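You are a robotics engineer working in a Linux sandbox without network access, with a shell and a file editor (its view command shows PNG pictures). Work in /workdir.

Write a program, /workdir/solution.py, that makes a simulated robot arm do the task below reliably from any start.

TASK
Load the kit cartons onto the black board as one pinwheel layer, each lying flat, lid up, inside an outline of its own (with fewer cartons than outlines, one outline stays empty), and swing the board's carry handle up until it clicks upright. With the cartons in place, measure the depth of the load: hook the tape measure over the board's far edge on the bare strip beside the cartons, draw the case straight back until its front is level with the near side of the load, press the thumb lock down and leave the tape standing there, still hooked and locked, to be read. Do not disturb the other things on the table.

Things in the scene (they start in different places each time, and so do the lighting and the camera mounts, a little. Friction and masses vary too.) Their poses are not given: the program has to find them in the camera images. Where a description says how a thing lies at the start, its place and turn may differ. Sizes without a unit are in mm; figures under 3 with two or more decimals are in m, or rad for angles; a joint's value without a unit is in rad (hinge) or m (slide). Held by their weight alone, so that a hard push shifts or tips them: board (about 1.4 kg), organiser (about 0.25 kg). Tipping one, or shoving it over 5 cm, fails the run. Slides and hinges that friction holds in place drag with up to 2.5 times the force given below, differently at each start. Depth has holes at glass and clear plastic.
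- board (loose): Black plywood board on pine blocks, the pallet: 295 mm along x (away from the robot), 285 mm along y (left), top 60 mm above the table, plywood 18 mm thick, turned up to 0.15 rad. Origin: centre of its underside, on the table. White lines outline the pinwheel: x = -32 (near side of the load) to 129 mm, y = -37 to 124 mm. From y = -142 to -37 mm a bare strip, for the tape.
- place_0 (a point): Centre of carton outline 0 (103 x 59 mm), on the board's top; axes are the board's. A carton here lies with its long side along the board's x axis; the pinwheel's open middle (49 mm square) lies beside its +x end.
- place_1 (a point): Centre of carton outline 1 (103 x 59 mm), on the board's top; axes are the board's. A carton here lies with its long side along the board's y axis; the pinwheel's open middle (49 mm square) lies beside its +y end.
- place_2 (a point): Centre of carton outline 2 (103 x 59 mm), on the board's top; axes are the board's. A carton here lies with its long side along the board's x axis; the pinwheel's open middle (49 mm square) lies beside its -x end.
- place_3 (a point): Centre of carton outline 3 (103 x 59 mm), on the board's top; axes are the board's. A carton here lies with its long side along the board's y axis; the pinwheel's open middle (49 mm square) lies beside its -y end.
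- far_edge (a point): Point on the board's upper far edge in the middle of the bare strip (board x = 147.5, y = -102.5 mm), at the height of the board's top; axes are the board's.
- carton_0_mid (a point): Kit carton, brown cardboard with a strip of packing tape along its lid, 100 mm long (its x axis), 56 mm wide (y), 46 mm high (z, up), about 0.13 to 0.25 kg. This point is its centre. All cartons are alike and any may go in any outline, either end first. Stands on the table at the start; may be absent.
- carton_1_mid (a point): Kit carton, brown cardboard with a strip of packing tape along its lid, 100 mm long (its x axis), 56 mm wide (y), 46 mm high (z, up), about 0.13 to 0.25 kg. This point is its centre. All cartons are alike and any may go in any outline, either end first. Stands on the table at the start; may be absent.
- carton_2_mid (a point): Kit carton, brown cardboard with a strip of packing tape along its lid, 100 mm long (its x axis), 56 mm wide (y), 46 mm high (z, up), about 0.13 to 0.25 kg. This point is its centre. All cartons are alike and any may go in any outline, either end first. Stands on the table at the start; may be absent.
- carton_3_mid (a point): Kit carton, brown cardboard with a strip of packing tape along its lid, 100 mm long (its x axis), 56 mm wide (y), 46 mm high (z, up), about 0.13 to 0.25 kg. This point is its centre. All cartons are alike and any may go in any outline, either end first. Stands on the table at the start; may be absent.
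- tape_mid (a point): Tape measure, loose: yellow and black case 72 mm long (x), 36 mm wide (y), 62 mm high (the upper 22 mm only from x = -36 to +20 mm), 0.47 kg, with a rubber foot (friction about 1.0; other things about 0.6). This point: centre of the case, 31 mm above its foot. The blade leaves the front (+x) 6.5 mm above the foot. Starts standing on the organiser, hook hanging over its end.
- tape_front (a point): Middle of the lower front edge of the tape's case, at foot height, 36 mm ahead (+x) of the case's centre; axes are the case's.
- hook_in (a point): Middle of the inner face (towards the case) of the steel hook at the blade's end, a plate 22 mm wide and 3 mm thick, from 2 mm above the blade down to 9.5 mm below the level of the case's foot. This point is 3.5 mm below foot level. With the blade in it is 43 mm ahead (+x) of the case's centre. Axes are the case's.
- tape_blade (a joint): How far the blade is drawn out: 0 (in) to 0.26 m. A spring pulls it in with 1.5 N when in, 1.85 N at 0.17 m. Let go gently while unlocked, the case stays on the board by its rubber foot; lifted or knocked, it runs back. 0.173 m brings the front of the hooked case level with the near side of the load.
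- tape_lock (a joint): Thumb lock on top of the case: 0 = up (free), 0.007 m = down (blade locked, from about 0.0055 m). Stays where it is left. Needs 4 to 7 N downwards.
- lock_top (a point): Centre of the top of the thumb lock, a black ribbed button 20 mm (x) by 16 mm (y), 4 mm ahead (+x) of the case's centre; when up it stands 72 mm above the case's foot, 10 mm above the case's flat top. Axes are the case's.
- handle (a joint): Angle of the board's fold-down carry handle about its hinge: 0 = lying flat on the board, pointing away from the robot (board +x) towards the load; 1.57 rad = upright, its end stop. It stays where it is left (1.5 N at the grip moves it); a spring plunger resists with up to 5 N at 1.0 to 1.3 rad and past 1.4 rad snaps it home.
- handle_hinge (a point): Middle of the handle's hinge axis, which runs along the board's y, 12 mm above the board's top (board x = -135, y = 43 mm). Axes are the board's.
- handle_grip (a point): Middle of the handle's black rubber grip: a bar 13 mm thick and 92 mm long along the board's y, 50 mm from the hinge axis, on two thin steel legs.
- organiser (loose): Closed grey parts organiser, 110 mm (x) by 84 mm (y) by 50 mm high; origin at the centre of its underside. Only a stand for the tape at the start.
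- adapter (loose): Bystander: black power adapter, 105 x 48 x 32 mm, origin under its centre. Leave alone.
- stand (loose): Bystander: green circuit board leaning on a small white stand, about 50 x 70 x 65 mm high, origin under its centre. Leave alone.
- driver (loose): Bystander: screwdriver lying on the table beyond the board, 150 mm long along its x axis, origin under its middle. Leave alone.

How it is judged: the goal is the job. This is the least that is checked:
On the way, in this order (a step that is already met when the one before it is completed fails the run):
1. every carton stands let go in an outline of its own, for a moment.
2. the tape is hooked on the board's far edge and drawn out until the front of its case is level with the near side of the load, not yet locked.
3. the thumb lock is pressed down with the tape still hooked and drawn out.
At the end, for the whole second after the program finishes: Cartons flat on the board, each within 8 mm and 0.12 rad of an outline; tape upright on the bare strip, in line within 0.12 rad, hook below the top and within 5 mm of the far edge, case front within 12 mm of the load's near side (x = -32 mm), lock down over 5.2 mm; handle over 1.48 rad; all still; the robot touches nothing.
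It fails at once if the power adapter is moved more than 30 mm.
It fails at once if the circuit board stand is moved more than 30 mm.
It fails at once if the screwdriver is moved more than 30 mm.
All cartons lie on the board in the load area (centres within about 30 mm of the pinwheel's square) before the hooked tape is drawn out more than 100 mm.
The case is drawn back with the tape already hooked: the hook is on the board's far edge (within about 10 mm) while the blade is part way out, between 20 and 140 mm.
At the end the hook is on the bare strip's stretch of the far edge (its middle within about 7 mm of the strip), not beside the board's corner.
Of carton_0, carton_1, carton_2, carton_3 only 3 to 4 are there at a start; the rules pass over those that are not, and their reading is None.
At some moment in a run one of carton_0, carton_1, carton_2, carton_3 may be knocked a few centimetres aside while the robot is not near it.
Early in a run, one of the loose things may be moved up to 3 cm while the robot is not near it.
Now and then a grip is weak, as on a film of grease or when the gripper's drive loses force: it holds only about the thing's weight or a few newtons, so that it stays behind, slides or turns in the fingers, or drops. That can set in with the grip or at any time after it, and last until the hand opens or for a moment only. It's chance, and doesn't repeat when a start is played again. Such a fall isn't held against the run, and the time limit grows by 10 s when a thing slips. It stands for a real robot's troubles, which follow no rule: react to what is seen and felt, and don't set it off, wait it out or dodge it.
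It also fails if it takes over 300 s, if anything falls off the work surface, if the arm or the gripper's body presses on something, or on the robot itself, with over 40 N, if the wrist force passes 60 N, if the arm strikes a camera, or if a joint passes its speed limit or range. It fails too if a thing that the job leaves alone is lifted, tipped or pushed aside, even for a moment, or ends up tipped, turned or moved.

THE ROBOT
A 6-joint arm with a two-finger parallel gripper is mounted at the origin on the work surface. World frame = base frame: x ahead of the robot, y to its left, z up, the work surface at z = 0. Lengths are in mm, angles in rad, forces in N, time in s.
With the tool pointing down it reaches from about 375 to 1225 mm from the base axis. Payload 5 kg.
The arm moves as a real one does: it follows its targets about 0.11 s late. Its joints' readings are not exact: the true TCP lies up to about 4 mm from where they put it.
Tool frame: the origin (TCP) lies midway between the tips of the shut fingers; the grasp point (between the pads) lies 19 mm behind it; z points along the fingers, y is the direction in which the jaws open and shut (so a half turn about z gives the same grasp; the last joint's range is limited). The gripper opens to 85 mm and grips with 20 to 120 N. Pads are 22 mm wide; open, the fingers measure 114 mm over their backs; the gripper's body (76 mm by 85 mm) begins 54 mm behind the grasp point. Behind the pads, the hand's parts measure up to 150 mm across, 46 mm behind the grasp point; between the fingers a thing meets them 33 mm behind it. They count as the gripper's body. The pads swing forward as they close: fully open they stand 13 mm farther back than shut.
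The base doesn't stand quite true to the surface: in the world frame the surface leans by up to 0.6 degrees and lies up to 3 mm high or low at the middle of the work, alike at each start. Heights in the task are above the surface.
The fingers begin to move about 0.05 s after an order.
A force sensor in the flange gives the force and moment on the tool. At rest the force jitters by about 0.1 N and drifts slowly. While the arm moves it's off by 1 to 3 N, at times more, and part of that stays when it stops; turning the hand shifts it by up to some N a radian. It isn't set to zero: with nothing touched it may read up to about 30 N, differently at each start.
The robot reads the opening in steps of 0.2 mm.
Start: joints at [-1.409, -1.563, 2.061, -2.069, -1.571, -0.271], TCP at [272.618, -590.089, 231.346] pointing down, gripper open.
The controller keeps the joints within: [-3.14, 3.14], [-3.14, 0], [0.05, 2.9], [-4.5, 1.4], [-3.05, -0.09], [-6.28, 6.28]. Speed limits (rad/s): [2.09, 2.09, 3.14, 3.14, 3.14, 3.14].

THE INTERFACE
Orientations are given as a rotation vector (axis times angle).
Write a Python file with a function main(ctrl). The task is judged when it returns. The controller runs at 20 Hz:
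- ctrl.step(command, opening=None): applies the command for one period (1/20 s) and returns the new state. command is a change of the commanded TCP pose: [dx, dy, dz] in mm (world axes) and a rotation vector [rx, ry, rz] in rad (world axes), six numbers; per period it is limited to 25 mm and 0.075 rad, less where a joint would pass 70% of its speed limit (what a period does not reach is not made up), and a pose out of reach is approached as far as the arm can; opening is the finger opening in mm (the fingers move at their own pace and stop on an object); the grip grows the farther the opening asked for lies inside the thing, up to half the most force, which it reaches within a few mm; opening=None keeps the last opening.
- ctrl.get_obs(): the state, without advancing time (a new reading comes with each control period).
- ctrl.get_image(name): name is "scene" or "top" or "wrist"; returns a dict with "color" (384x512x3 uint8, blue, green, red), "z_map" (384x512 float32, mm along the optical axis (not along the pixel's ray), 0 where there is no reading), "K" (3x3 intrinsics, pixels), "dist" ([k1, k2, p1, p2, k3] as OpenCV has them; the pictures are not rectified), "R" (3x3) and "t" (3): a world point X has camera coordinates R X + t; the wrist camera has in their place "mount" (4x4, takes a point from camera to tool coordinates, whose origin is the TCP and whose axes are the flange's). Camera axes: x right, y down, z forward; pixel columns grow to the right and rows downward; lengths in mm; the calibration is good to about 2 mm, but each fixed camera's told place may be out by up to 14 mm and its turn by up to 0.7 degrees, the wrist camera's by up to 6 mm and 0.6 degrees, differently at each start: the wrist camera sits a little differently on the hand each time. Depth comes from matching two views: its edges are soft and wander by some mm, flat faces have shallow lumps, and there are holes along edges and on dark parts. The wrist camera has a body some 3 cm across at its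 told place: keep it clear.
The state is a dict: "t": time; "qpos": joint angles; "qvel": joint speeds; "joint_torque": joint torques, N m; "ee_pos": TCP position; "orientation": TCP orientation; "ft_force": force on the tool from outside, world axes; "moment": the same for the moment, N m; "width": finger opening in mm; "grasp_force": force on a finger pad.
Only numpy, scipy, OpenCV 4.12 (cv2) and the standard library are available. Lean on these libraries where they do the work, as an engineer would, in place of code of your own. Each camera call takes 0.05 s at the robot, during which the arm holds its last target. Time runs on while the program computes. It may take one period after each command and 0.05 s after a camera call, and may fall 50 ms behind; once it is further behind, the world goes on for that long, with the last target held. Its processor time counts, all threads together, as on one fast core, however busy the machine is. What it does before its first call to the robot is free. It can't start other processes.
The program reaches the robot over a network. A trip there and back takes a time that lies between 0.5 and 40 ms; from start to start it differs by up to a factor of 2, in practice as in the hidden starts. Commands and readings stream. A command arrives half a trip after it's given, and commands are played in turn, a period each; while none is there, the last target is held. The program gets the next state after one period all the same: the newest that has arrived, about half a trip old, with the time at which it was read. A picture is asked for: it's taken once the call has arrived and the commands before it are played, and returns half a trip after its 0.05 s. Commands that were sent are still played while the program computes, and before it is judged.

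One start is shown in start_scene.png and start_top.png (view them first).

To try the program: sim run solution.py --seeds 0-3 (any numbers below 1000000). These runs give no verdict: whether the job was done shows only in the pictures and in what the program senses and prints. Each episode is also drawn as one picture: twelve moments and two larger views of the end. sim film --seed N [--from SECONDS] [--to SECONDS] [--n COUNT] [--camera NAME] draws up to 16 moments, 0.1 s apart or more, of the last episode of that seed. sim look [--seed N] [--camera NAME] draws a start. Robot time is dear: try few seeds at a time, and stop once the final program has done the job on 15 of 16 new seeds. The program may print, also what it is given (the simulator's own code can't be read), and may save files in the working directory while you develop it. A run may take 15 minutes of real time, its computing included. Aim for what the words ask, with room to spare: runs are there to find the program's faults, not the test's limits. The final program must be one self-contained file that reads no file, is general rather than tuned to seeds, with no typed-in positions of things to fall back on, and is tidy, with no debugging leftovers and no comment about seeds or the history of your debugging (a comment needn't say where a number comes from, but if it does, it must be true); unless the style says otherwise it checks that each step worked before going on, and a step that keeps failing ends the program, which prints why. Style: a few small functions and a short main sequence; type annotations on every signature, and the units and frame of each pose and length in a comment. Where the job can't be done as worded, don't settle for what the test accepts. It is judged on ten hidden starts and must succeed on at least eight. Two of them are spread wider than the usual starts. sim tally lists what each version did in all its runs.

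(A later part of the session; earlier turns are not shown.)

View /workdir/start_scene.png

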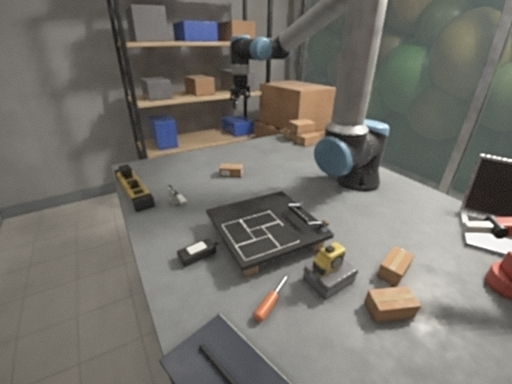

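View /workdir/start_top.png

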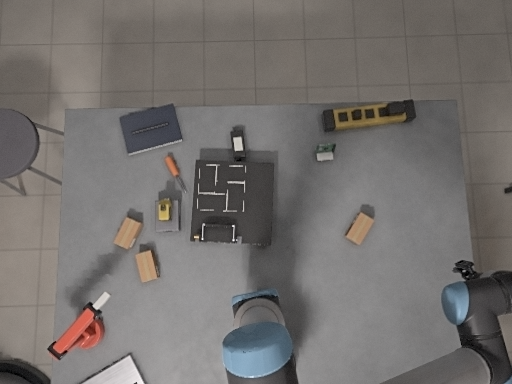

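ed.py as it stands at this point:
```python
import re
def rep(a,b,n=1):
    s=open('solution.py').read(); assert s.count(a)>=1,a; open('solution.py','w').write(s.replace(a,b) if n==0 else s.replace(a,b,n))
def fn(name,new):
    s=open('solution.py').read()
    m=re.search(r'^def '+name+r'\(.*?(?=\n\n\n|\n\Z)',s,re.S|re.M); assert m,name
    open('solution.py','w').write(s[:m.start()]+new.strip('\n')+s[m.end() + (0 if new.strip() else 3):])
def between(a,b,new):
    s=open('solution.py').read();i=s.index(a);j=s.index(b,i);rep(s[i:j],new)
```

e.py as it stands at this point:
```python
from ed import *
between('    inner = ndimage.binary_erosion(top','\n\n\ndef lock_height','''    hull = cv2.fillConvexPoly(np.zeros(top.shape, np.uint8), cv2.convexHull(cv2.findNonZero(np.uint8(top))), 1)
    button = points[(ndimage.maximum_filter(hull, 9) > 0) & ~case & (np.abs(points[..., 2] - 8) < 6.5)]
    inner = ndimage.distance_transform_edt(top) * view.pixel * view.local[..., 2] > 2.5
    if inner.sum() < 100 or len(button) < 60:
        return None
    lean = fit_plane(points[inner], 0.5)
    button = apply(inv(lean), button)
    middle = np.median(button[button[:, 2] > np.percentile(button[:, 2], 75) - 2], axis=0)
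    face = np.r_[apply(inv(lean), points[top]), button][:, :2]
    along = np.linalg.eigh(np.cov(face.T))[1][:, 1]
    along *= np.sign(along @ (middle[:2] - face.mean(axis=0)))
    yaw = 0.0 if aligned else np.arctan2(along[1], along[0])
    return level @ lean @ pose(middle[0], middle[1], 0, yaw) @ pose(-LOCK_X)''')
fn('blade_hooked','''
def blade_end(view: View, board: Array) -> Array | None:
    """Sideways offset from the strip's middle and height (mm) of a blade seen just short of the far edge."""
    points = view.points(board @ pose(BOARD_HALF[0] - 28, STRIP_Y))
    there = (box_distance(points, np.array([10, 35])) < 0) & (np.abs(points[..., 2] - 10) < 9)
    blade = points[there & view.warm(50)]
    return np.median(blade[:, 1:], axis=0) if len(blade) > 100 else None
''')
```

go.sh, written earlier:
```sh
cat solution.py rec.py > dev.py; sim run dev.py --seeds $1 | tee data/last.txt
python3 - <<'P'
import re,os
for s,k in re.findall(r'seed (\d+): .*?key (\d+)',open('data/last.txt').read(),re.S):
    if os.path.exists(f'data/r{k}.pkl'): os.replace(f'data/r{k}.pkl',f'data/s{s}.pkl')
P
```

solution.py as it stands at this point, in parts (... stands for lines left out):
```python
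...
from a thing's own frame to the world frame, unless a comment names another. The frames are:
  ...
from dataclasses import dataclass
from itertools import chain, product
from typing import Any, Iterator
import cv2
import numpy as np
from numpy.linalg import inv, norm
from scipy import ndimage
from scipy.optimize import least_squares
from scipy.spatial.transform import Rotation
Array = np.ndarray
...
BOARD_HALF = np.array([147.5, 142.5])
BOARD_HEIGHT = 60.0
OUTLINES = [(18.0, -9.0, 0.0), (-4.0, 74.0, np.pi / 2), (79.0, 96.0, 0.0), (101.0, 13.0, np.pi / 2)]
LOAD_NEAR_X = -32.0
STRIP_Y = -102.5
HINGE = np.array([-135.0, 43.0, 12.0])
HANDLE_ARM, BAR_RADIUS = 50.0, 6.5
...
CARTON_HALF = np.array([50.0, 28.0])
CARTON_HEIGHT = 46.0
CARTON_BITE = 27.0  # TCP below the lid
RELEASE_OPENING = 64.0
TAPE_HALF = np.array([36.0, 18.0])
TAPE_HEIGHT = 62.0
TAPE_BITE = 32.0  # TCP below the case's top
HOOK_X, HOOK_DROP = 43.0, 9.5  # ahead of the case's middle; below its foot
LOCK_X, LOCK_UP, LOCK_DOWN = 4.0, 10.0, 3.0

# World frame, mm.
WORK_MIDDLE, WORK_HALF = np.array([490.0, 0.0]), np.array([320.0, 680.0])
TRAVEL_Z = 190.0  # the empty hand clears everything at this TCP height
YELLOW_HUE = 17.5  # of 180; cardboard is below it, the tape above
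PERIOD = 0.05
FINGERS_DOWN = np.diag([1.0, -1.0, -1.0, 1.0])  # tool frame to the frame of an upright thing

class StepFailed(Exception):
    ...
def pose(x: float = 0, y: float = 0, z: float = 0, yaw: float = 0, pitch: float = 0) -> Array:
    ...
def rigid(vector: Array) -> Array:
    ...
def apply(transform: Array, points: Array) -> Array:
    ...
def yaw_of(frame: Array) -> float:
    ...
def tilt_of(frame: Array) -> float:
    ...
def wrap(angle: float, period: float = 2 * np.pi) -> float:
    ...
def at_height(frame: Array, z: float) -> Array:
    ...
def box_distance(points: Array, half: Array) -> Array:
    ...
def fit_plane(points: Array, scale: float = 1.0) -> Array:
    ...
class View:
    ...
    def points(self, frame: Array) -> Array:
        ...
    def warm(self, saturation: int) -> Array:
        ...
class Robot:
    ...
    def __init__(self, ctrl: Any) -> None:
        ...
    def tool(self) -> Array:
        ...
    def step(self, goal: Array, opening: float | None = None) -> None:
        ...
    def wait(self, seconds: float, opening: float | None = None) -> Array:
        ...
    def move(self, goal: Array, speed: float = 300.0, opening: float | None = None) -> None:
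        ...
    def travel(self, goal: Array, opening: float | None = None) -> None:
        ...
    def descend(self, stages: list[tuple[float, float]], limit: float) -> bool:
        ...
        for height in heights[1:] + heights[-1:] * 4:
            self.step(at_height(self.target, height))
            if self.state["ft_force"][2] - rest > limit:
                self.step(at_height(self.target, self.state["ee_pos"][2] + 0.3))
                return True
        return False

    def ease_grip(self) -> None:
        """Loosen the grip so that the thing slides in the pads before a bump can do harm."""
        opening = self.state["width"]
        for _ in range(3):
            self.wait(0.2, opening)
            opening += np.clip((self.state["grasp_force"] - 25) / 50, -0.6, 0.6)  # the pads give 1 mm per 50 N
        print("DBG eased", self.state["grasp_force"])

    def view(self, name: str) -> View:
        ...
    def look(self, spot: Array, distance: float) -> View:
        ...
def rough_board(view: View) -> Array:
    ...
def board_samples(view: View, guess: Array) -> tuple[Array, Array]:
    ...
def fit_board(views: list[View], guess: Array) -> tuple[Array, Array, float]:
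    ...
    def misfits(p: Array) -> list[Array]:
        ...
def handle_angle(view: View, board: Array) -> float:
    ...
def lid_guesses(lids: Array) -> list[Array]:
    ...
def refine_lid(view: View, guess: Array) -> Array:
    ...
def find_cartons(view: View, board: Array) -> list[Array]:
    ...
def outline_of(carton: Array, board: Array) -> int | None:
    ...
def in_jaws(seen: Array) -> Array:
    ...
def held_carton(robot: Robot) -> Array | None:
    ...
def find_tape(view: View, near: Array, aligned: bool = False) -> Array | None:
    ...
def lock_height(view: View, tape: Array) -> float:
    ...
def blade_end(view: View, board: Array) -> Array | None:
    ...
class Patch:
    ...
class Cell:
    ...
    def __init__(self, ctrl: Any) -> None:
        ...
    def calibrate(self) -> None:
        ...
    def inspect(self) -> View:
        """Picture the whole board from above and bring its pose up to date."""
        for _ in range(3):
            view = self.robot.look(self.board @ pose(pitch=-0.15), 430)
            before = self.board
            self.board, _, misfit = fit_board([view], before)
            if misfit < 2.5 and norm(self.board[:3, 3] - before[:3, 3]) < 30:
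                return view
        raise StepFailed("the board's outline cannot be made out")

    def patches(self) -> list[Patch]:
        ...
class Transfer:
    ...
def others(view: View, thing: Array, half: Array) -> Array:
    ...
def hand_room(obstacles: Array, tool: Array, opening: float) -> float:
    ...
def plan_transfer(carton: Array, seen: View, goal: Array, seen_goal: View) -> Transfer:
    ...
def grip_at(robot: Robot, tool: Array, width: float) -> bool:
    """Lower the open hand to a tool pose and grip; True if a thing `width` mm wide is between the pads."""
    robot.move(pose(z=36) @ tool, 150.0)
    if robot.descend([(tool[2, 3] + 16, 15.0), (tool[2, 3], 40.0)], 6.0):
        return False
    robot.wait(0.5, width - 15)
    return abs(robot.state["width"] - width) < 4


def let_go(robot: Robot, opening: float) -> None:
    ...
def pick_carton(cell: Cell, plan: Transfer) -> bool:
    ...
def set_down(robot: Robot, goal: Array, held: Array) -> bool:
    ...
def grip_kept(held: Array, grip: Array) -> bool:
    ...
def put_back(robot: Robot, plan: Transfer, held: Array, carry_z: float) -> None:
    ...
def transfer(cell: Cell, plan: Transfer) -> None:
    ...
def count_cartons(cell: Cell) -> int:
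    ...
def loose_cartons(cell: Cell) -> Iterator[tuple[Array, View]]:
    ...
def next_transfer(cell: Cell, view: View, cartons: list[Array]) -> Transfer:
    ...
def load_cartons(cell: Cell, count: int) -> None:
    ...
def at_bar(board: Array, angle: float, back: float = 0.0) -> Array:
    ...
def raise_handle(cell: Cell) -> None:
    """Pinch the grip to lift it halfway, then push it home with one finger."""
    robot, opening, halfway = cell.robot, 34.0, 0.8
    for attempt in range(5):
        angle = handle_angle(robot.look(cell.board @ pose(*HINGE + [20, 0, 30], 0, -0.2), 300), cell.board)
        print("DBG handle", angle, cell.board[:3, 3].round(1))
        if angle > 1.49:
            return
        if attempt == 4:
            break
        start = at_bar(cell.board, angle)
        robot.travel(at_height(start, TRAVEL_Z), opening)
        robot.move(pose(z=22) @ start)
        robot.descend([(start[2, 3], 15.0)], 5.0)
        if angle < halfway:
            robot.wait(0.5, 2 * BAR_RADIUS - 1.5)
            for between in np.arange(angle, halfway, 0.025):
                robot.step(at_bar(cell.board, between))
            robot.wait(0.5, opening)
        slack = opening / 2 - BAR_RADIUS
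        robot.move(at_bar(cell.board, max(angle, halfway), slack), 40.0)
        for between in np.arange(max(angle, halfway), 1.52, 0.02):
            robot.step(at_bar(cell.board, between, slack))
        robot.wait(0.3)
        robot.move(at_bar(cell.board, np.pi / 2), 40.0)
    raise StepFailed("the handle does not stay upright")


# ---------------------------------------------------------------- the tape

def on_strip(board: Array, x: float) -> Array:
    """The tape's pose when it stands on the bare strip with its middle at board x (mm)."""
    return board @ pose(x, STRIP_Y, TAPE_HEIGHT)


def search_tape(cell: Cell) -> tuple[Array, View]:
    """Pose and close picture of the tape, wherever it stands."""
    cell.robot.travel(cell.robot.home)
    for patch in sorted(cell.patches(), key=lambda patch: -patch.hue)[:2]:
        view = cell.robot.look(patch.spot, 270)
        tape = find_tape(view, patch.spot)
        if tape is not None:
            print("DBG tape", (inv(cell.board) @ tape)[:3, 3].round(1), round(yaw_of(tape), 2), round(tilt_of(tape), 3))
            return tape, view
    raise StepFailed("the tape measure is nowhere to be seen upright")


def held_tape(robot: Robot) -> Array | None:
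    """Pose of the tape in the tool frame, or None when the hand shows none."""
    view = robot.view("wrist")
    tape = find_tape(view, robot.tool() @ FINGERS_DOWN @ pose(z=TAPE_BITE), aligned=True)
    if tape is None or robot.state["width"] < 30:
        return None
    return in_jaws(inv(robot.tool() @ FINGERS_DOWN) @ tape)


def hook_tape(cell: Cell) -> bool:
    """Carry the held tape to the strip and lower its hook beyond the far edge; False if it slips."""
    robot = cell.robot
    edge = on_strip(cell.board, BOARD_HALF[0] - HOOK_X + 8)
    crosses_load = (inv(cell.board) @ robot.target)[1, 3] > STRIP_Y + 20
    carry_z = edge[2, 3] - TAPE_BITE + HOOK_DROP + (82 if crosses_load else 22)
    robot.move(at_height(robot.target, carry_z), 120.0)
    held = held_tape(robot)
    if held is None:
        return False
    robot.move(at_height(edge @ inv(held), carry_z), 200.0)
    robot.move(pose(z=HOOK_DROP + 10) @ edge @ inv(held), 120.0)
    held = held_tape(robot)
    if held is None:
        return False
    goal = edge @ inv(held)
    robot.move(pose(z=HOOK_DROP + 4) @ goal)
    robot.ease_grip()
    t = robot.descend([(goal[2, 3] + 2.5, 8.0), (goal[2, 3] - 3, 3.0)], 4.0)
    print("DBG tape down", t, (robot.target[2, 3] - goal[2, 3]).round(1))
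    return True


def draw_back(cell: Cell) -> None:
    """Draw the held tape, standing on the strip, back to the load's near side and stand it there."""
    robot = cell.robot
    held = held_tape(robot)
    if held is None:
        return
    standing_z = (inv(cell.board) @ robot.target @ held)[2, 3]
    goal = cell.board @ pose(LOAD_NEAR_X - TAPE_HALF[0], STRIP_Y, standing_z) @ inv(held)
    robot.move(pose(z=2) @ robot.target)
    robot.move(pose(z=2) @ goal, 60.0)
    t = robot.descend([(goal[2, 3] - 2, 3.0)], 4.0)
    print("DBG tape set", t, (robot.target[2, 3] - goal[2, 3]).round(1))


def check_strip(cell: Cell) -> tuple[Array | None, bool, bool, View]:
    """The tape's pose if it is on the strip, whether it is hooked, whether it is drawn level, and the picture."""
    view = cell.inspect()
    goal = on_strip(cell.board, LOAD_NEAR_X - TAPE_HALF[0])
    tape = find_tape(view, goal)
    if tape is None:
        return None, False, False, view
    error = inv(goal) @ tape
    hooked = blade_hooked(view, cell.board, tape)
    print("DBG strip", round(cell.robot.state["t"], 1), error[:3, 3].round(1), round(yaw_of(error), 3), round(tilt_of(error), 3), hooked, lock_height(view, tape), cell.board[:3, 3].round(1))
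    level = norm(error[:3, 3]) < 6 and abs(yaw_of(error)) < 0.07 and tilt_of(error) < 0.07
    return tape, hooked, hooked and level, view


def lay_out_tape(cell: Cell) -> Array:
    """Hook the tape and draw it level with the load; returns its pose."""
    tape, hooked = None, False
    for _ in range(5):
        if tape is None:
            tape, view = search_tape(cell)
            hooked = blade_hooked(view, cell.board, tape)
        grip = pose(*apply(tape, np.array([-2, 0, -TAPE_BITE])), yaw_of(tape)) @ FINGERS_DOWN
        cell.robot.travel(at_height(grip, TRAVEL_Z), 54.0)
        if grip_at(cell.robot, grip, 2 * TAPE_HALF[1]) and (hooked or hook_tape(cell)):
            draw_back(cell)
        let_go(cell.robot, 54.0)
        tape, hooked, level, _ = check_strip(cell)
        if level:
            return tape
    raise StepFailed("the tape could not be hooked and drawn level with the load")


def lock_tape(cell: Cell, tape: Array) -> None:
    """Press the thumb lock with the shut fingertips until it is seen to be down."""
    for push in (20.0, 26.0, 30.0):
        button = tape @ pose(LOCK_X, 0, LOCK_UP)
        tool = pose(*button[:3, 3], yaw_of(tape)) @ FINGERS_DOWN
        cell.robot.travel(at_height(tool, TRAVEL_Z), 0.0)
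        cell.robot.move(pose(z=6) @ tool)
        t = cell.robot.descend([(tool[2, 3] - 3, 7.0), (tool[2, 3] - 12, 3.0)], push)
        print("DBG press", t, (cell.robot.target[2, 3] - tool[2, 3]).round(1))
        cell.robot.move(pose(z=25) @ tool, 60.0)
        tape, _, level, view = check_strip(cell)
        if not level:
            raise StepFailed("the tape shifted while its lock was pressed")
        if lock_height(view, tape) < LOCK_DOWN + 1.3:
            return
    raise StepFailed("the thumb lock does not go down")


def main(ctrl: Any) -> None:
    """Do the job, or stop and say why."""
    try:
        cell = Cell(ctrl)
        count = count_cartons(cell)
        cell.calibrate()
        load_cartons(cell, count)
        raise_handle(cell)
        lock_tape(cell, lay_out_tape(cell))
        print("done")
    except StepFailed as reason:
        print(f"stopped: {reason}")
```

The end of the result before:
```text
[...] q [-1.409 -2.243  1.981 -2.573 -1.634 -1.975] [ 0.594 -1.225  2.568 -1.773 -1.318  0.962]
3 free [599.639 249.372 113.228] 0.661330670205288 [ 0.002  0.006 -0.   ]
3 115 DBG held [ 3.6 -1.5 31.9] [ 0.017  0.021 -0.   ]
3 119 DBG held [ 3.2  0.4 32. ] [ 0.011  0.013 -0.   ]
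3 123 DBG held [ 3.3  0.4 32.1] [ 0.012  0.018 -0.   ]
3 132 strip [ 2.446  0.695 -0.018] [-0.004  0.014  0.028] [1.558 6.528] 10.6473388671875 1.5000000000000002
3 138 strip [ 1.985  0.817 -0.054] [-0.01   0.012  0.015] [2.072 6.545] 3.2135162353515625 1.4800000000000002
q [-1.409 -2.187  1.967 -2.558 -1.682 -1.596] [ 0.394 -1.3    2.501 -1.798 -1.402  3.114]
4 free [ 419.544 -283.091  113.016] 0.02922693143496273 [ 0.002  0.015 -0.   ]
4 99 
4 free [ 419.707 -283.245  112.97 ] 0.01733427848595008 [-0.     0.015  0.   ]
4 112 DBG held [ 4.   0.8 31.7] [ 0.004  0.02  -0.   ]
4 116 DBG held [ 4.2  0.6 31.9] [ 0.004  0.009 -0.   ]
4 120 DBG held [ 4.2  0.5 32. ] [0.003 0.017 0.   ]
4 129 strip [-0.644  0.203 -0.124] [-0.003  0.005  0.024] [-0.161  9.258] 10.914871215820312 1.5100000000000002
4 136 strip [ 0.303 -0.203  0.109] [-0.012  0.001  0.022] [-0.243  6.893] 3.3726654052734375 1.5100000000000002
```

```bash
cd /workdir; cat > e.py <<'E'
from ed import *
rep('''    def ease_grip(''','''    def clamp(self, width: float) -> bool:
        """Grip a thing `width` mm wide, afresh if the grip feels weak; True if it is firmly between the pads."""
        for attempt in range(2):
            if attempt:
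                print("a grip feels weak")
                self.wait(0.4, width + 8)
            self.wait(0.5, width - 15)
            if abs(self.state["width"] - width) > 4:
                return False
            if self.state["grasp_force"] > 40:
                return True
        return False

    def ease_grip(''')
rep('''    if robot.descend([(tool[2, 3] + 16, 15.0), (tool[2, 3], 40.0)], 6.0):
        return False
    robot.wait(0.5, width - 15)
    return abs(robot.state["width"] - width) < 4
''','''    return not robot.descend([(tool[2, 3] + 16, 15.0), (tool[2, 3], 40.0)], 6.0) and robot.clamp(width)
''')
rep('pose(pitch=-0.15), 430','pose(10, pitch=-0.15), 435')
rep('''handle_angle(robot.look(cell.board @ pose(*HINGE + [20, 0, 30], 0, -0.2), 300), cell.board)''','handle_angle(cell.inspect(), cell.board)')
rep('angle > 1.49','angle > 1.52');rep('1.52, 0.02','1.6, 0.02')
between('def search_tape','def main(','''def search_tape(cell: Cell) -> tuple[Array, View]:
    """Pose and close picture of the tape, wherever it stands."""
    for arm_aside in (False, True):
        if arm_aside:
            cell.robot.travel(cell.robot.home)
        for patch in cell.patches():
            if patch.hue > YELLOW_HUE:
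                view = cell.robot.look(patch.spot, 270)
                tape = find_tape(view, patch.spot)
                if tape is not None:
                    print("DBG tape", (inv(cell.board) @ tape)[:3, 3].round(1), round(yaw_of(tape), 2), round(tilt_of(tape), 3))
                    return tape, view
    raise StepFailed("the tape measure is nowhere to be seen upright")


def grip_tape(robot: Robot, tape: Array, view: View) -> bool:
    """Grip the case from above, behind its lock."""
    tool = pose(*apply(tape, np.array([-4, 0, -TAPE_BITE])), yaw_of(tape)) @ FINGERS_DOWN
    if lock_height(view, tape) < LOCK_UP - 3:
        raise StepFailed("the tape is locked before it is drawn out")
    if hand_room(others(view, tape, TAPE_HALF), tool, TAPE_OPENING) < 0:
        raise StepFailed("there is no room for the fingers beside the tape")
    robot.travel(at_height(tool, TRAVEL_Z), TAPE_OPENING)
    return grip_at(robot, tool, 2 * TAPE_HALF[1])


def held_tape(robot: Robot) -> Array | None:
    """Pose of the tape in the tool frame, or None when the hand shows none."""
    view = robot.view("wrist")
    hand = robot.tool() @ FINGERS_DOWN
    tape = find_tape(view, hand @ pose(z=TAPE_BITE - 10), aligned=True)
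    if tape is None or robot.state["width"] < 30:
        print("the tape slipped out of the hand")
        return None
    return in_jaws(inv(hand) @ tape)


def hook_tape(cell: Cell) -> bool:
    """Stand the held tape on the strip with its hook beyond the far edge; False if it slips."""
    robot = cell.robot
    edge = on_strip(cell.board, BOARD_HALF[0] - HOOK_X + 8)
    crosses_load = (inv(cell.board) @ robot.target)[1, 3] > STRIP_Y + 15
    over_edge = pose(z=HOOK_DROP + (85 if crosses_load else 22)) @ edge
    robot.move(at_height(robot.target, over_edge[2, 3] - TAPE_BITE), 150.0)
    if (held := held_tape(robot)) is None:
        return False
    robot.move(at_height(robot.target, (over_edge @ inv(held))[2, 3]))
    robot.move(over_edge @ inv(held), 200.0)
    if (held := held_tape(robot)) is None:
        return False
    tool = edge @ inv(held)
    robot.move(pose(z=HOOK_DROP + 5) @ tool, 150.0)
    robot.ease_grip()
    t = robot.descend([(tool[2, 3] + 3, 8.0), (tool[2, 3] - 3, 3.0)], 4.0)
    print("DBG tape down", t, (robot.target[2, 3] - tool[2, 3]).round(1))
    if robot.target[2, 3] > tool[2, 3] + 5:
        return False
    robot.wait(0.4, 46.0)  # the case settles flat: a slight lean would lift the hook off as the blade runs out
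    return robot.clamp(2 * TAPE_HALF[1])


def draw_back(cell: Cell) -> None:
    """Draw the held tape, standing on the strip, back to the load's near side and stand it there."""
    robot = cell.robot
    if (held := held_tape(robot)) is None:
        return
    seen = inv(cell.board) @ robot.target @ held
    grip = inv(cell.board @ pose(*seen[:3, 3], yaw_of(seen))) @ robot.target
    tool = cell.board @ pose(DRAWN_X, STRIP_Y, seen[2, 3], pitch=0.008) @ grip  # the lean keeps the hook low
    robot.move(pose(z=1.5) @ robot.target)
    robot.move(pose(z=1.5) @ tool, 70.0)
    t = robot.descend([(tool[2, 3] - 2, 3.0)], 4.0)
    print("DBG tape set", t, (robot.target[2, 3] - tool[2, 3]).round(1))


def drawn_level(view: View, board: Array, tape: Array | None) -> bool:
    """Whether the tape stands level with the load, its blade straight along the strip to the far edge."""
    blade = blade_end(view, board)
    if tape is None or blade is None:
        return False
    error = inv(on_strip(board, DRAWN_X)) @ tape
    print("DBG strip", error[:3, 3].round(1), round(yaw_of(error), 3), round(tilt_of(error), 3), blade, lock_height(view, tape), board[:3, 3].round(1))
    return bool(norm(error[:3, 3]) < 6 and abs(blade[0]) < 5 and blade[1] < 10)


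def lay_out_tape(cell: Cell) -> Array:
    """Hook the tape and draw it level with the load; returns its pose."""
    for _ in range(5):
        tape, view = search_tape(cell)
        hooked = box_distance((inv(on_strip(cell.board, 0)) @ tape)[:3, 3], np.array([100, 6])) < 0 and tilt_of(tape) < 0.05
        if grip_tape(cell.robot, tape, view) and (hooked or hook_tape(cell)):
            draw_back(cell)
        let_go(cell.robot, TAPE_OPENING)
        view = cell.inspect()
        tape = find_tape(view, on_strip(cell.board, DRAWN_X))
        if drawn_level(view, cell.board, tape):
            return tape
    raise StepFailed("the tape could not be hooked and drawn level with the load")


def lock_tape(cell: Cell, tape: Array) -> None:
    """Press the thumb lock with the shut fingertips until it is seen to be down."""
    for push in (20.0, 26.0, 30.0):
        tool = pose(*apply(tape, np.array([LOCK_X, 0, LOCK_UP])), yaw_of(cell.board)) @ FINGERS_DOWN
        cell.robot.travel(at_height(tool, TRAVEL_Z), 0.0)
        cell.robot.move(pose(z=8) @ tool)
        t = cell.robot.descend([(tool[2, 3], 7.0), (tool[2, 3] - 12, 3.0)], push)
        print("DBG press", t, (cell.robot.target[2, 3] - tool[2, 3]).round(1))
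        cell.robot.move(pose(z=25) @ tool, 60.0)
        view = cell.inspect()
        tape = find_tape(view, on_strip(cell.board, DRAWN_X))
        if not drawn_level(view, cell.board, tape):
            raise StepFailed("the tape shifted while its lock was pressed")
        if lock_height(view, tape) < LOCK_DOWN + 1.3:
            return
    raise StepFailed("the thumb lock does not go down")


''')
rep('HOOK_X, HOOK','TAPE_OPENING = 54.0\nHOOK_X, HOOK')
rep('LOCK_DOWN = 4.0, 10.0, 3.0\n','LOCK_DOWN = 4.0, 10.0, 3.0\nDRAWN_X = LOAD_NEAR_X - TAPE_HALF[0]  # board frame: the middle of the case when it is level with the load\n')
rep('''        lock_tape(cell, lay_out_tape(cell))
''','''        lock_tape(cell, lay_out_tape(cell))
        load_cartons(cell, count)  # puts right a carton that was knocked meanwhile
''')
E
python3 e.py; sed -i 's/| tee data\/last.txt/| tee data\/last.txt | grep -v "patches\\|eased\\|drawn, pic"/' go.sh; bash go.sh 5-10
```

```text
seed 5: ran (179.74 s, 5.24 s of it while the program computed)
  peaks (forces smoothed over 0.04 s; joint_speed as a share of its limit): {'wrist_N': 41.44, 'joint_speed': 0.42}
  printed:
    0 key 27110
    11 DBG cal [561.7 -12.1  62.4] [-2.2  4.   0.3] 1.3964806278771162
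    13 DBG [561.8 -12.6  62.3] []
    16 DBG room 50.0 72 0.0
    18 DBG recheck [ 0.5  0.6 -0.4] 0.008
    23 DBG held [ 0.2 -0.2 26.3] [ 0.004 -0.001  0.   ]
    26 DBG held [ 0.2 -0.3 26.2] [ 0.005 -0.004  0.   ]
    31 DBG set down True -0.8
    34 DBG [562.  -11.5  62.2] [([17.1, -10.5, 46.1], -0.004)]
    36 DBG room 26.9 72 0.0
    38 DBG recheck [ 0.8  0.6 -0.4] 0.009
    43 DBG held [ 0.3 -0.2 26.2] [0.004 0.    0.   ]
    45 DBG held [ 0.3 -0.  26.2] [ 0.004 -0.     0.   ]
    50 DBG set down True -0.2
    54 DBG [561.9 -12.   62.4] [([16.7, -10.0, 46.0], -0.013), ([-4.3, 73.0, 46.2], -0.001)]
    57 DBG room 36.3 72 0.0
    59 DBG recheck [ 0.7  0.5 -0.3] -0.001
    64 DBG held [ 0.1 -0.1 26.3] [0.007 0.003 0.   ]
    67 DBG held [ 0.1 -0.4 26.4] [0.005 0.002 0.   ]
    72 DBG set down True -0.3
    75 DBG [561.9 -12.5  62.4] [([16.5, -9.3, 46.0], 0.004), ([90.0, 69.9, 45.9], -0.003), ([-3.8, 74.0, 46.0], 0.01)]
    75 DBG room 16.0 72 0.0
    77 DBG recheck [ 0.5  2.1 -0.2] -0.005
    82 DBG held [ 0.4 -0.  26.3] [0. 0. 0.]
    82 DBG held [ 0.3 -0.2 26.3] [ 0.002 -0.     0.   ]
    87 DBG set down True -0.6
    90 DBG [561.9 -12.1  62.2] [([17.0, -9.6, 46.2], -0.014), ([78.3, 93.5, 46.1], -0.003), ([-3.8, 73.5, 46.3], 0.001)]
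    93 DBG room 11.1 72 -24.0
    95 DBG recheck [-0.2  0.1 -0.3] 0.008
    100 DBG held [25.3 -0.1 18.7] [-0.002  0.157  0.   ]
    100 a carton shifted in the hand
    110 DBG [561.9 -11.8  62.3] [([16.9, -10.0, 46.1], 0.003), ([77.6, 93.8, 46.0], 0.005), ([-4.3, 73.1, 46.1], 0.004)]
    113 DBG room 10.3 72 -24.0
    114 DBG recheck [-0.3  0.2 -0.4] 0.009
    119 DBG held [24.1  0.3 26.2] [0.001 0.003 0.   ]
    123 DBG held [24.4  0.2 26.2] [0.    0.004 0.   ]
    128 DBG set down True -0.6
    132 DBG [561.9 -12.4  62.4] [([77.9, 94.3, 45.8], 0.004), ([16.7, -9.4, 46.0], -0.006), ([99.9, 13.3, 45.9], 0.002), ([-4.3, 73.7, 46.0], 0.0)]
    133 DBG handle 0.04000000000000002 [561.9 -11.7  62.4]
    147 DBG handle 1.5700000000000003 [562.  -12.2  62.2]
    149 DBG tape [ -17.2 -287.2   50.6] 0.2 0.007
    154 DBG held [ 5.   0.9 31.2] [0.    0.015 0.   ]
    156 DBG held [ 5.5  2.2 31. ] [ 0.01   0.025 -0.   ]
    160 DBG tape down True -0.7
    161 DBG held [ 5.9  2.1 30.2] [ 0.017  0.041 -0.   ]
    166 DBG tape set True 1.8
    169 DBG strip [ 1.5  1.1 -0.1] 0.018 0.021 [0.3179741 8.003265 ] 10.26336669921875 [562.  -12.2  62.5]
    174 DBG press True -6.5
    177 DBG strip [ 2.4 -0.2 -0.2] -0.02 0.011 [-0.6913643  6.169815 ] 3.22760009765625 [562.  -11.6  62.3]
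    177 DBG [561.8 -11.7  62.3] [([17.0, -9.9, 46.1], -0.006), ([78.4, 93.3, 45.9], 0.007), ([100.1, 12.2, 46.0], -0.005), ([-3.6, 72.7, 46.1], 0.002)]
    177 done
seed 6: ran (126.72 s, 3.2 s of it while the program computed)
  peaks (forces smoothed over 0.04 s; joint_speed as a share of its limit): {'wrist_N': 27.54, 'joint_speed': 0.42}
  printed:
    0 key 63271
    11 DBG cal [555.9 -28.   62. ] [-2.2 -1.8  5.8] 1.3972396017574056
    14 DBG [555.8 -27.8  62. ] []
    16 DBG room 23.5 72 0.0
    18 DBG recheck [ 0.1  0.6 -0.3] 0.011
    21 a grip feels weak
    23 DBG held [ 0.3  0.3 26.3] [ 0.003 -0.001  0.   ]
    25 DBG held [ 0.3  0.3 26.4] [-0.    -0.001  0.   ]
    30 DBG set down True -0.7
    33 DBG [555.9 -27.   61.9] [([16.6, -9.6, 46.1], -0.004)]
    36 DBG room 36.5 72 0.0
    38 DBG recheck [ 1.   0.1 -0.3] -0.001
    43 DBG held [ 0.6 -0.  23.2] [-0.003 -0.001  0.   ]
    45 DBG held [ 0.7 -0.  23.3] [-0.001  0.     0.   ]
    50 DBG set down True -0.4
    54 DBG [555.8 -28.   62. ] [([17.1, -8.7, 46.1], 0.001), ([-4.2, 75.1, 46.1], -0.003)]
    57 DBG room 34.3 72 0.0
    59 DBG recheck [ 0.3  0.1 -0.4] 0.006
    64 DBG held [ 0.1 -0.2 26.2] [-0. -0.  0.]
    67 DBG held [ 0.1  0.3 26.2] [0.001 0.    0.   ]
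    72 DBG set down True -0.4
    75 DBG [555.9 -27.7  62. ] [([78.2, 93.5, 46.0], 0.005), ([16.9, -9.1, 46.1], -0.001), ([-4.0, 74.7, 46.2], -0.003)]
    76 DBG handle 0.48000000000000015 [555.7 -27.6  61.9]
    88 DBG handle 1.5500000000000003 [555.6 -28.3  61.9]
    91 DBG tape [-109.6  519.3   53.8] 0.46 0.014
    97 DBG held [ 4.6  0.7 31.2] [ 0.003  0.014 -0.   ]
    103 DBG held [ 4.6  0.6 31.2] [ 0.004  0.012 -0.   ]
    107 DBG tape down True -1.0
    109 DBG held [ 5.3  2.  30.5] [0.005 0.027 0.   ]
    114 DBG tape set True 0.8
    117 DBG strip [-1.2  0.4 -0.2] 0.057 0.031 [3.0736008 6.355713 ] 10.701644897460938 [556.1 -27.8  61.8]
    122 DBG press True -5.4
    124 DBG strip [-0.6  0.6  0.1] 0.04 0.015 [4.319702  6.4217224] 3.54901123046875 [555.8 -28.3  61.9]
    125 DBG [556.2 -28.2  61.9] [([78.2, 93.7, 46.4], -0.005), ([16.5, -8.8, 46.1], 0.009), ([-4.1, 75.0, 46.3], -0.007)]
    125 done
seed 7: ran (144.82 s, 4.63 s of it while the program computed)
  peaks (forces smoothed over 0.04 s; joint_speed as a share of its limit): {'wrist_N': 27.76, 'joint_speed': 0.42}
  printed:
    0 key 34833
    11 DBG cal [564.1  20.3  60.8] [ 2.1 -0.6  3.2] 1.3750058245119021
    14 DBG [564.1  20.1  60.8] []
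    16 DBG room 50.0 72 0.0
    19 DBG recheck [ 0.6  0.6 -0. ] 0.001
    24 DBG held [ 0.7 -0.  26.6] [ 0.    -0.001  0.   ]
    26 DBG held [ 0.6  0.1 20. ] [-0.001  0.     0.   ]
    30 DBG set down True 0.1
    33 DBG [563.9  20.2  60.9] [([17.8, -9.2, 46.1], -0.0)]
    36 DBG room 30.4 72 0.0
    38 DBG recheck [ 0.7  0.5 -0. ] 0.001
    43 DBG held [ 0.6 -0.1 26.6] [ 0.    -0.003  0.   ]
    45 DBG held [ 0.5  0.  26.6] [0.002 0.    0.   ]
    50 DBG set down True 0.4
    54 DBG [564.1  20.1  60.9] [([17.1, -9.3, 46.1], 0.009), ([-4.5, 72.6, 46.1], -0.008)]
    57 DBG room 34.4 72 0.0
    59 DBG recheck [ 1.1  0.  -0.1] 0.006
    63 a grip feels weak
    65 DBG held [ 0.8 -0.  26.5] [0.003 0.001 0.   ]
    68 DBG held [ 0.7 -0.  26.5] [0.002 0.002 0.   ]
    72 DBG set down True 0.5
    75 DBG [564.   20.2  60.9] [([78.3, 94.0, 46.1], 0.004), ([17.4, -9.0, 46.2], 0.012), ([-4.5, 72.4, 46.1], 0.001)]
    78 DBG room 8.3 72 -24.0
    81 DBG recheck [-0.3 -0.1 -0. ] 0.0
    86 DBG held [24.   0.  26.5] [0.    0.003 0.   ]
    89 DBG held [24.2  0.1 26.5] [-0.001  0.003  0.   ]
    94 DBG set down True 0.1
    98 DBG [564.   20.1  60.7] [([17.2, -9.3, 46.3], 0.007), ([78.6, 93.9, 46.4], -0.003), ([-4.1, 72.5, 46.2], -0.0), ([100.0, 12.4, 46.4], -0.004)]
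    98 DBG handle 0.16000000000000003 [564.   20.5  60.8]
    112 DBG handle 1.5700000000000003 [564.1  20.4  60.7]
    114 DBG tape [  88.5 -263.9   50.6] -0.41 0.013
    118 a grip feels weak
    120 DBG held [ 5.3  0.5 31.6] [ 0.018  0.017 -0.   ]
    121 DBG held [ 6.1  2.3 31.7] [ 0.007  0.016 -0.   ]
    125 DBG tape down True -0.2
    127 DBG held [ 6.1  2.3 31. ] [ 0.01   0.031 -0.   ]
    132 DBG tape set True 0.6
    135 DBG strip [-1.4  0.2  0.1] 0.037 0.015 [-0.90829086  6.543869  ] 10.512832641601562 [564.3  20.4  60.6]
    140 DBG press True -4.8
    142 DBG strip [-0.5 -0.1 -0. ] 0.023 0.015 [-0.27404785  6.182495  ] 3.45819091796875 [564.   20.3  60.8]
    143 DBG [564.3  20.6  60.6] [([78.3, 93.6, 46.7], -0.008), ([16.9, -9.4, 46.5], 0.01), ([-4.7, 72.4, 46.5], 0.001), ([99.8, 11.8, 46.6], 0.0)]
    143 done
seed 8: ran (125.48 s, 3.82 s of it while the program computed)
  peaks (forces smoothed over 0.04 s; joint_speed as a share of its limit): {'wrist_N': 27.9, 'joint_speed': 0.44}
  printed:
    0 key 3175
    12 DBG cal [550.4  62.5  60.9] [ 1.5 -2.3  2.5] 1.234266316182979
    14 DBG [550.6  62.4  60.9] []
    17 DBG room 50.0 72 0.0
    20 DBG recheck [0.7 0.8 0.1] 0.0
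    25 DBG held [ 0.2 -0.1 26.7] [-0.002  0.001  0.   ]
    28 DBG held [ 0.3  0.1 26.7] [-0.002  0.003  0.   ]
    33 DBG set down True 0.4
    36 DBG [550.8  62.7  60.9] [([17.0, -9.5, 46.3], 0.003)]
    39 DBG room 34.8 72 0.0
    40 DBG recheck [0.8 0.4 0.1] 0.008
    45 DBG held [ 0.5  0.1 26.5] [0.001 0.002 0.   ]
    48 DBG held [ 0.6  0.1 26.5] [0.002 0.005 0.   ]
    53 DBG set down True 0.8
    57 DBG [550.6  62.5  60.8] [([17.1, -9.3, 46.3], 0.008), ([-4.1, 74.3, 46.3], 0.013)]
    59 DBG room 35.7 72 0.0
    61 DBG recheck [ 0.2  0.4 -0. ] 0.002
    66 DBG held [ 0.2  0.2 26.5] [ 0.002 -0.001  0.   ]
    68 DBG held [ 0.3  0.2 26.5] [0.003 0.001 0.   ]
    72 DBG set down True 0.8
    75 DBG [550.7  62.2  60.8] [([17.2, -9.0, 46.4], 0.004), ([77.2, 95.4, 46.5], 0.008), ([-4.2, 74.4, 46.5], 0.013)]
    76 DBG handle 0.4400000000000001 [550.7  62.2  60.8]
    89 DBG handle 1.5700000000000003 [550.8  62.5  60.9]
    91 DBG tape [ 32.4 356.6  54. ] -0.87 0.015
    97 DBG held [ 5.7  1.  28.2] [0.006 0.043 0.   ]
    102 DBG held [ 5.8  1.6 28.2] [ 0.012  0.043 -0.   ]
    106 DBG tape down True -0.3
    107 DBG held [ 5.4  1.  27.5] [ 0.009  0.06  -0.   ]
    112 DBG tape set True 1.0
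    115 DBG strip [0.4 0.5 0. ] 0.025 0.011 [0.3000641 6.770111 ] 10.38409423828125 [550.7  62.4  60.9]
    120 DBG press True -4.6
    122 DBG strip [ 0.3 -0.3 -0.1] 0.024 0.012 [-0.08186722  6.4585266 ] 3.5174407958984375 [550.5  62.7  60.8]
    123 DBG [550.7  62.4  60.8] [([17.0, -9.1, 46.3], 0.004), ([77.4, 95.2, 46.3], -0.002), ([-4.2, 74.5, 46.3], 0.005)]
    123 done
seed 9: ran (150.14 s, 3.75 s of it while the program computed)
  peaks (forces smoothed over 0.04 s; joint_speed as a share of its limit): {'wrist_N': 27.25, 'joint_speed': 0.42}
  printed:
    0 key 63989
    11 DBG cal [563.7  23.5  61.7] [-1.8 -2.5  4.1] 1.3929399194683412
    14 DBG [564.1  23.6  61.7] []
    16 DBG room 50.0 72 0.0
    18 DBG recheck [ 0.3  0.2 -0.3] -0.001
    23 DBG held [ 0.7 -0.3 26.3] [-0.004  0.003  0.   ]
    26 DBG held [ 0.7  0.2 26.4] [-0.003  0.003  0.   ]
    31 DBG set down True -0.8
    34 DBG [563.7  24.3  61.5] [([17.0, -10.0, 46.1], -0.006)]
    37 DBG room 34.1 72 0.0
    40 DBG recheck [ 1.1  1.  -0.3] -0.006
    45 DBG held [ 0.4 -0.1 26.3] [ 0.001 -0.002  0.   ]
    47 DBG held [ 0.4  0.2 26.4] [ 0.001 -0.001  0.   ]
    52 DBG set down True -0.4
    56 DBG [564.   23.8  61.7] [([17.1, -9.6, 46.0], -0.007), ([-4.0, 73.2, 46.1], 0.005)]
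    59 DBG room 36.2 72 0.0
    62 DBG recheck [ 0.9  0.8 -0.4] 0.006
    66 DBG held [ 0.5 -0.1 26.3] [ 0.001 -0.001  0.   ]
    69 DBG held [ 0.5  0.1 26.3] [ 0.    -0.001  0.   ]
    74 DBG set down True -0.6
    77 DBG [564.1  23.6  61.6] [([78.5, 93.9, 45.7], 0.017), ([16.9, -9.1, 46.1], -0.013), ([-3.6, 73.5, 46.1], 0.0)]
    80 DBG room 10.0 72 -24.0
    84 DBG recheck [-0.6  0.2 -0.3] 0.001
    89 DBG held [24.   0.  26.2] [ 0.    -0.004  0.   ]
    92 DBG held [24.   0.2 26.1] [-0.    -0.005  0.   ]
    97 DBG set down True -0.8
    101 DBG [563.8  23.4  61.5] [([17.5, -9.1, 46.2], -0.007), ([78.3, 94.3, 46.2], 0.023), ([100.5, 13.1, 46.2], 0.008), ([-3.7, 73.7, 46.4], 0.0)]
    102 DBG handle 0.3600000000000001 [564.3  23.7  61.5]
    115 DBG handle 1.5600000000000003 [563.9  23.6  61.4]
    117 DBG tape [ -1.3 273.3  52.6] 0.08 0.013
    123 DBG held [ 5.   0.5 31.1] [ 0.013  0.016 -0.   ]
    126 DBG held [ 5.8  2.1 31.2] [ 0.008  0.016 -0.   ]
    131 DBG tape down True -0.7
    132 DBG held [ 6.   1.9 30.3] [0.009 0.031 0.   ]
    137 DBG tape set True 0.6
    140 DBG strip [-1.6  1.  -0.4] 0.021 0.02 [0.3974228 6.356415 ] 10.751678466796875 [564.1  24.   61.5]
    145 DBG press True -5.0
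    148 DBG strip [-1.   0.9 -0.2] -0.009 0.013 [0.80257034 6.5019226 ] 3.869293212890625 [563.8  23.8  61.6]
    148 DBG [564.2  23.2  61.7] [([77.8, 94.6, 45.8], 0.019), ([16.8, -8.7, 46.0], 0.003), ([100.3, 13.5, 45.9], 0.006), ([-4.3, 74.0, 46.0], 0.002)]
    148 done
seed 10: ran (122.11 s, 2.9 s of it while the program computed)
  peaks (forces smoothed over 0.04 s; joint_speed as a share of its limit): {'wrist_N': 26.81, 'joint_speed': 0.42}
  printed:
    0 key 42731
    11 DBG cal [540.7  33.4  62.6] [ 2.8 -3.4 -2.4] 1.5859721180971007
    13 DBG [540.9  33.6  62.5] []
    16 DBG room 48.4 72 0.0
    18 DBG recheck [ 0.6  1.  -0.3] 0.004
    23 DBG held [ 0.3  0.1 26.3] [-0.001 -0.001  0.   ]
    26 DBG held [ 0.2  0.4 23.8] [ 0.    -0.004  0.   ]
    31 DBG set down True -0.5
    34 DBG [541.   33.6  62.6] [([16.8, -8.9, 46.2], -0.002)]
    37 DBG room 32.0 72 0.0
    39 DBG recheck [ 0.9  0.  -0.3] -0.0
    43 DBG held [ 0.   0.1 26.4] [0.006 0.002 0.   ]
    46 DBG held [ 0.   0.  26.4] [0.005 0.001 0.   ]
    51 DBG set down True -0.4
    55 DBG [540.8  33.8  62.5] [([16.8, -9.3, 46.3], -0.008), ([-3.9, 73.9, 46.2], 0.001)]
    58 DBG room 35.1 72 0.0
    60 DBG recheck [ 1.3  0.4 -0.3] 0.003
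    65 DBG held [ 0.1  0.2 26.2] [0.    0.002 0.   ]
    68 DBG held [ 0.2  0.2 26.2] [-0.001  0.002  0.   ]
    73 DBG set down True -0.0
    76 DBG [541.   33.6  62.5] [([78.0, 94.4, 46.0], -0.0), ([16.8, -8.9, 46.3], -0.003), ([-4.0, 74.0, 46.1], 0.007)]
    77 DBG handle 0.26000000000000006 [540.9  33.7  62.3]
    90 DBG handle 1.5500000000000003 [540.5  33.3  62.4]
    92 DBG tape [  85.1 -239.1   51.1] 0.47 0.014
    97 DBG held [ 5.3  1.2 31.1] [0.006 0.019 0.   ]
    99 DBG held [ 5.7  2.5 31.1] [ 0.009  0.021 -0.   ]
    103 DBG tape down True -0.5
    104 DBG held [ 6.   2.1 30.3] [ 0.008  0.039 -0.   ]
    109 DBG tape set True 0.5
    112 DBG strip [-1.5  0.8 -0.2] 0.078 0.02 [3.9138908 6.3647156] 10.65191650390625 [541.   33.5  62.5]
    117 DBG press True -5.9
    120 DBG strip [-1.1  0.4 -0.3] 0.036 0.022 [2.408615  5.9308777] 3.673309326171875 [541.   34.1  62.7]
    120 DBG [540.8  34.   62.4] [([16.8, -9.4, 46.4], -0.009), ([78.1, 93.9, 46.4], 0.003), ([-3.9, 73.7, 46.4], 0.01)]
    120 done
6 run
```

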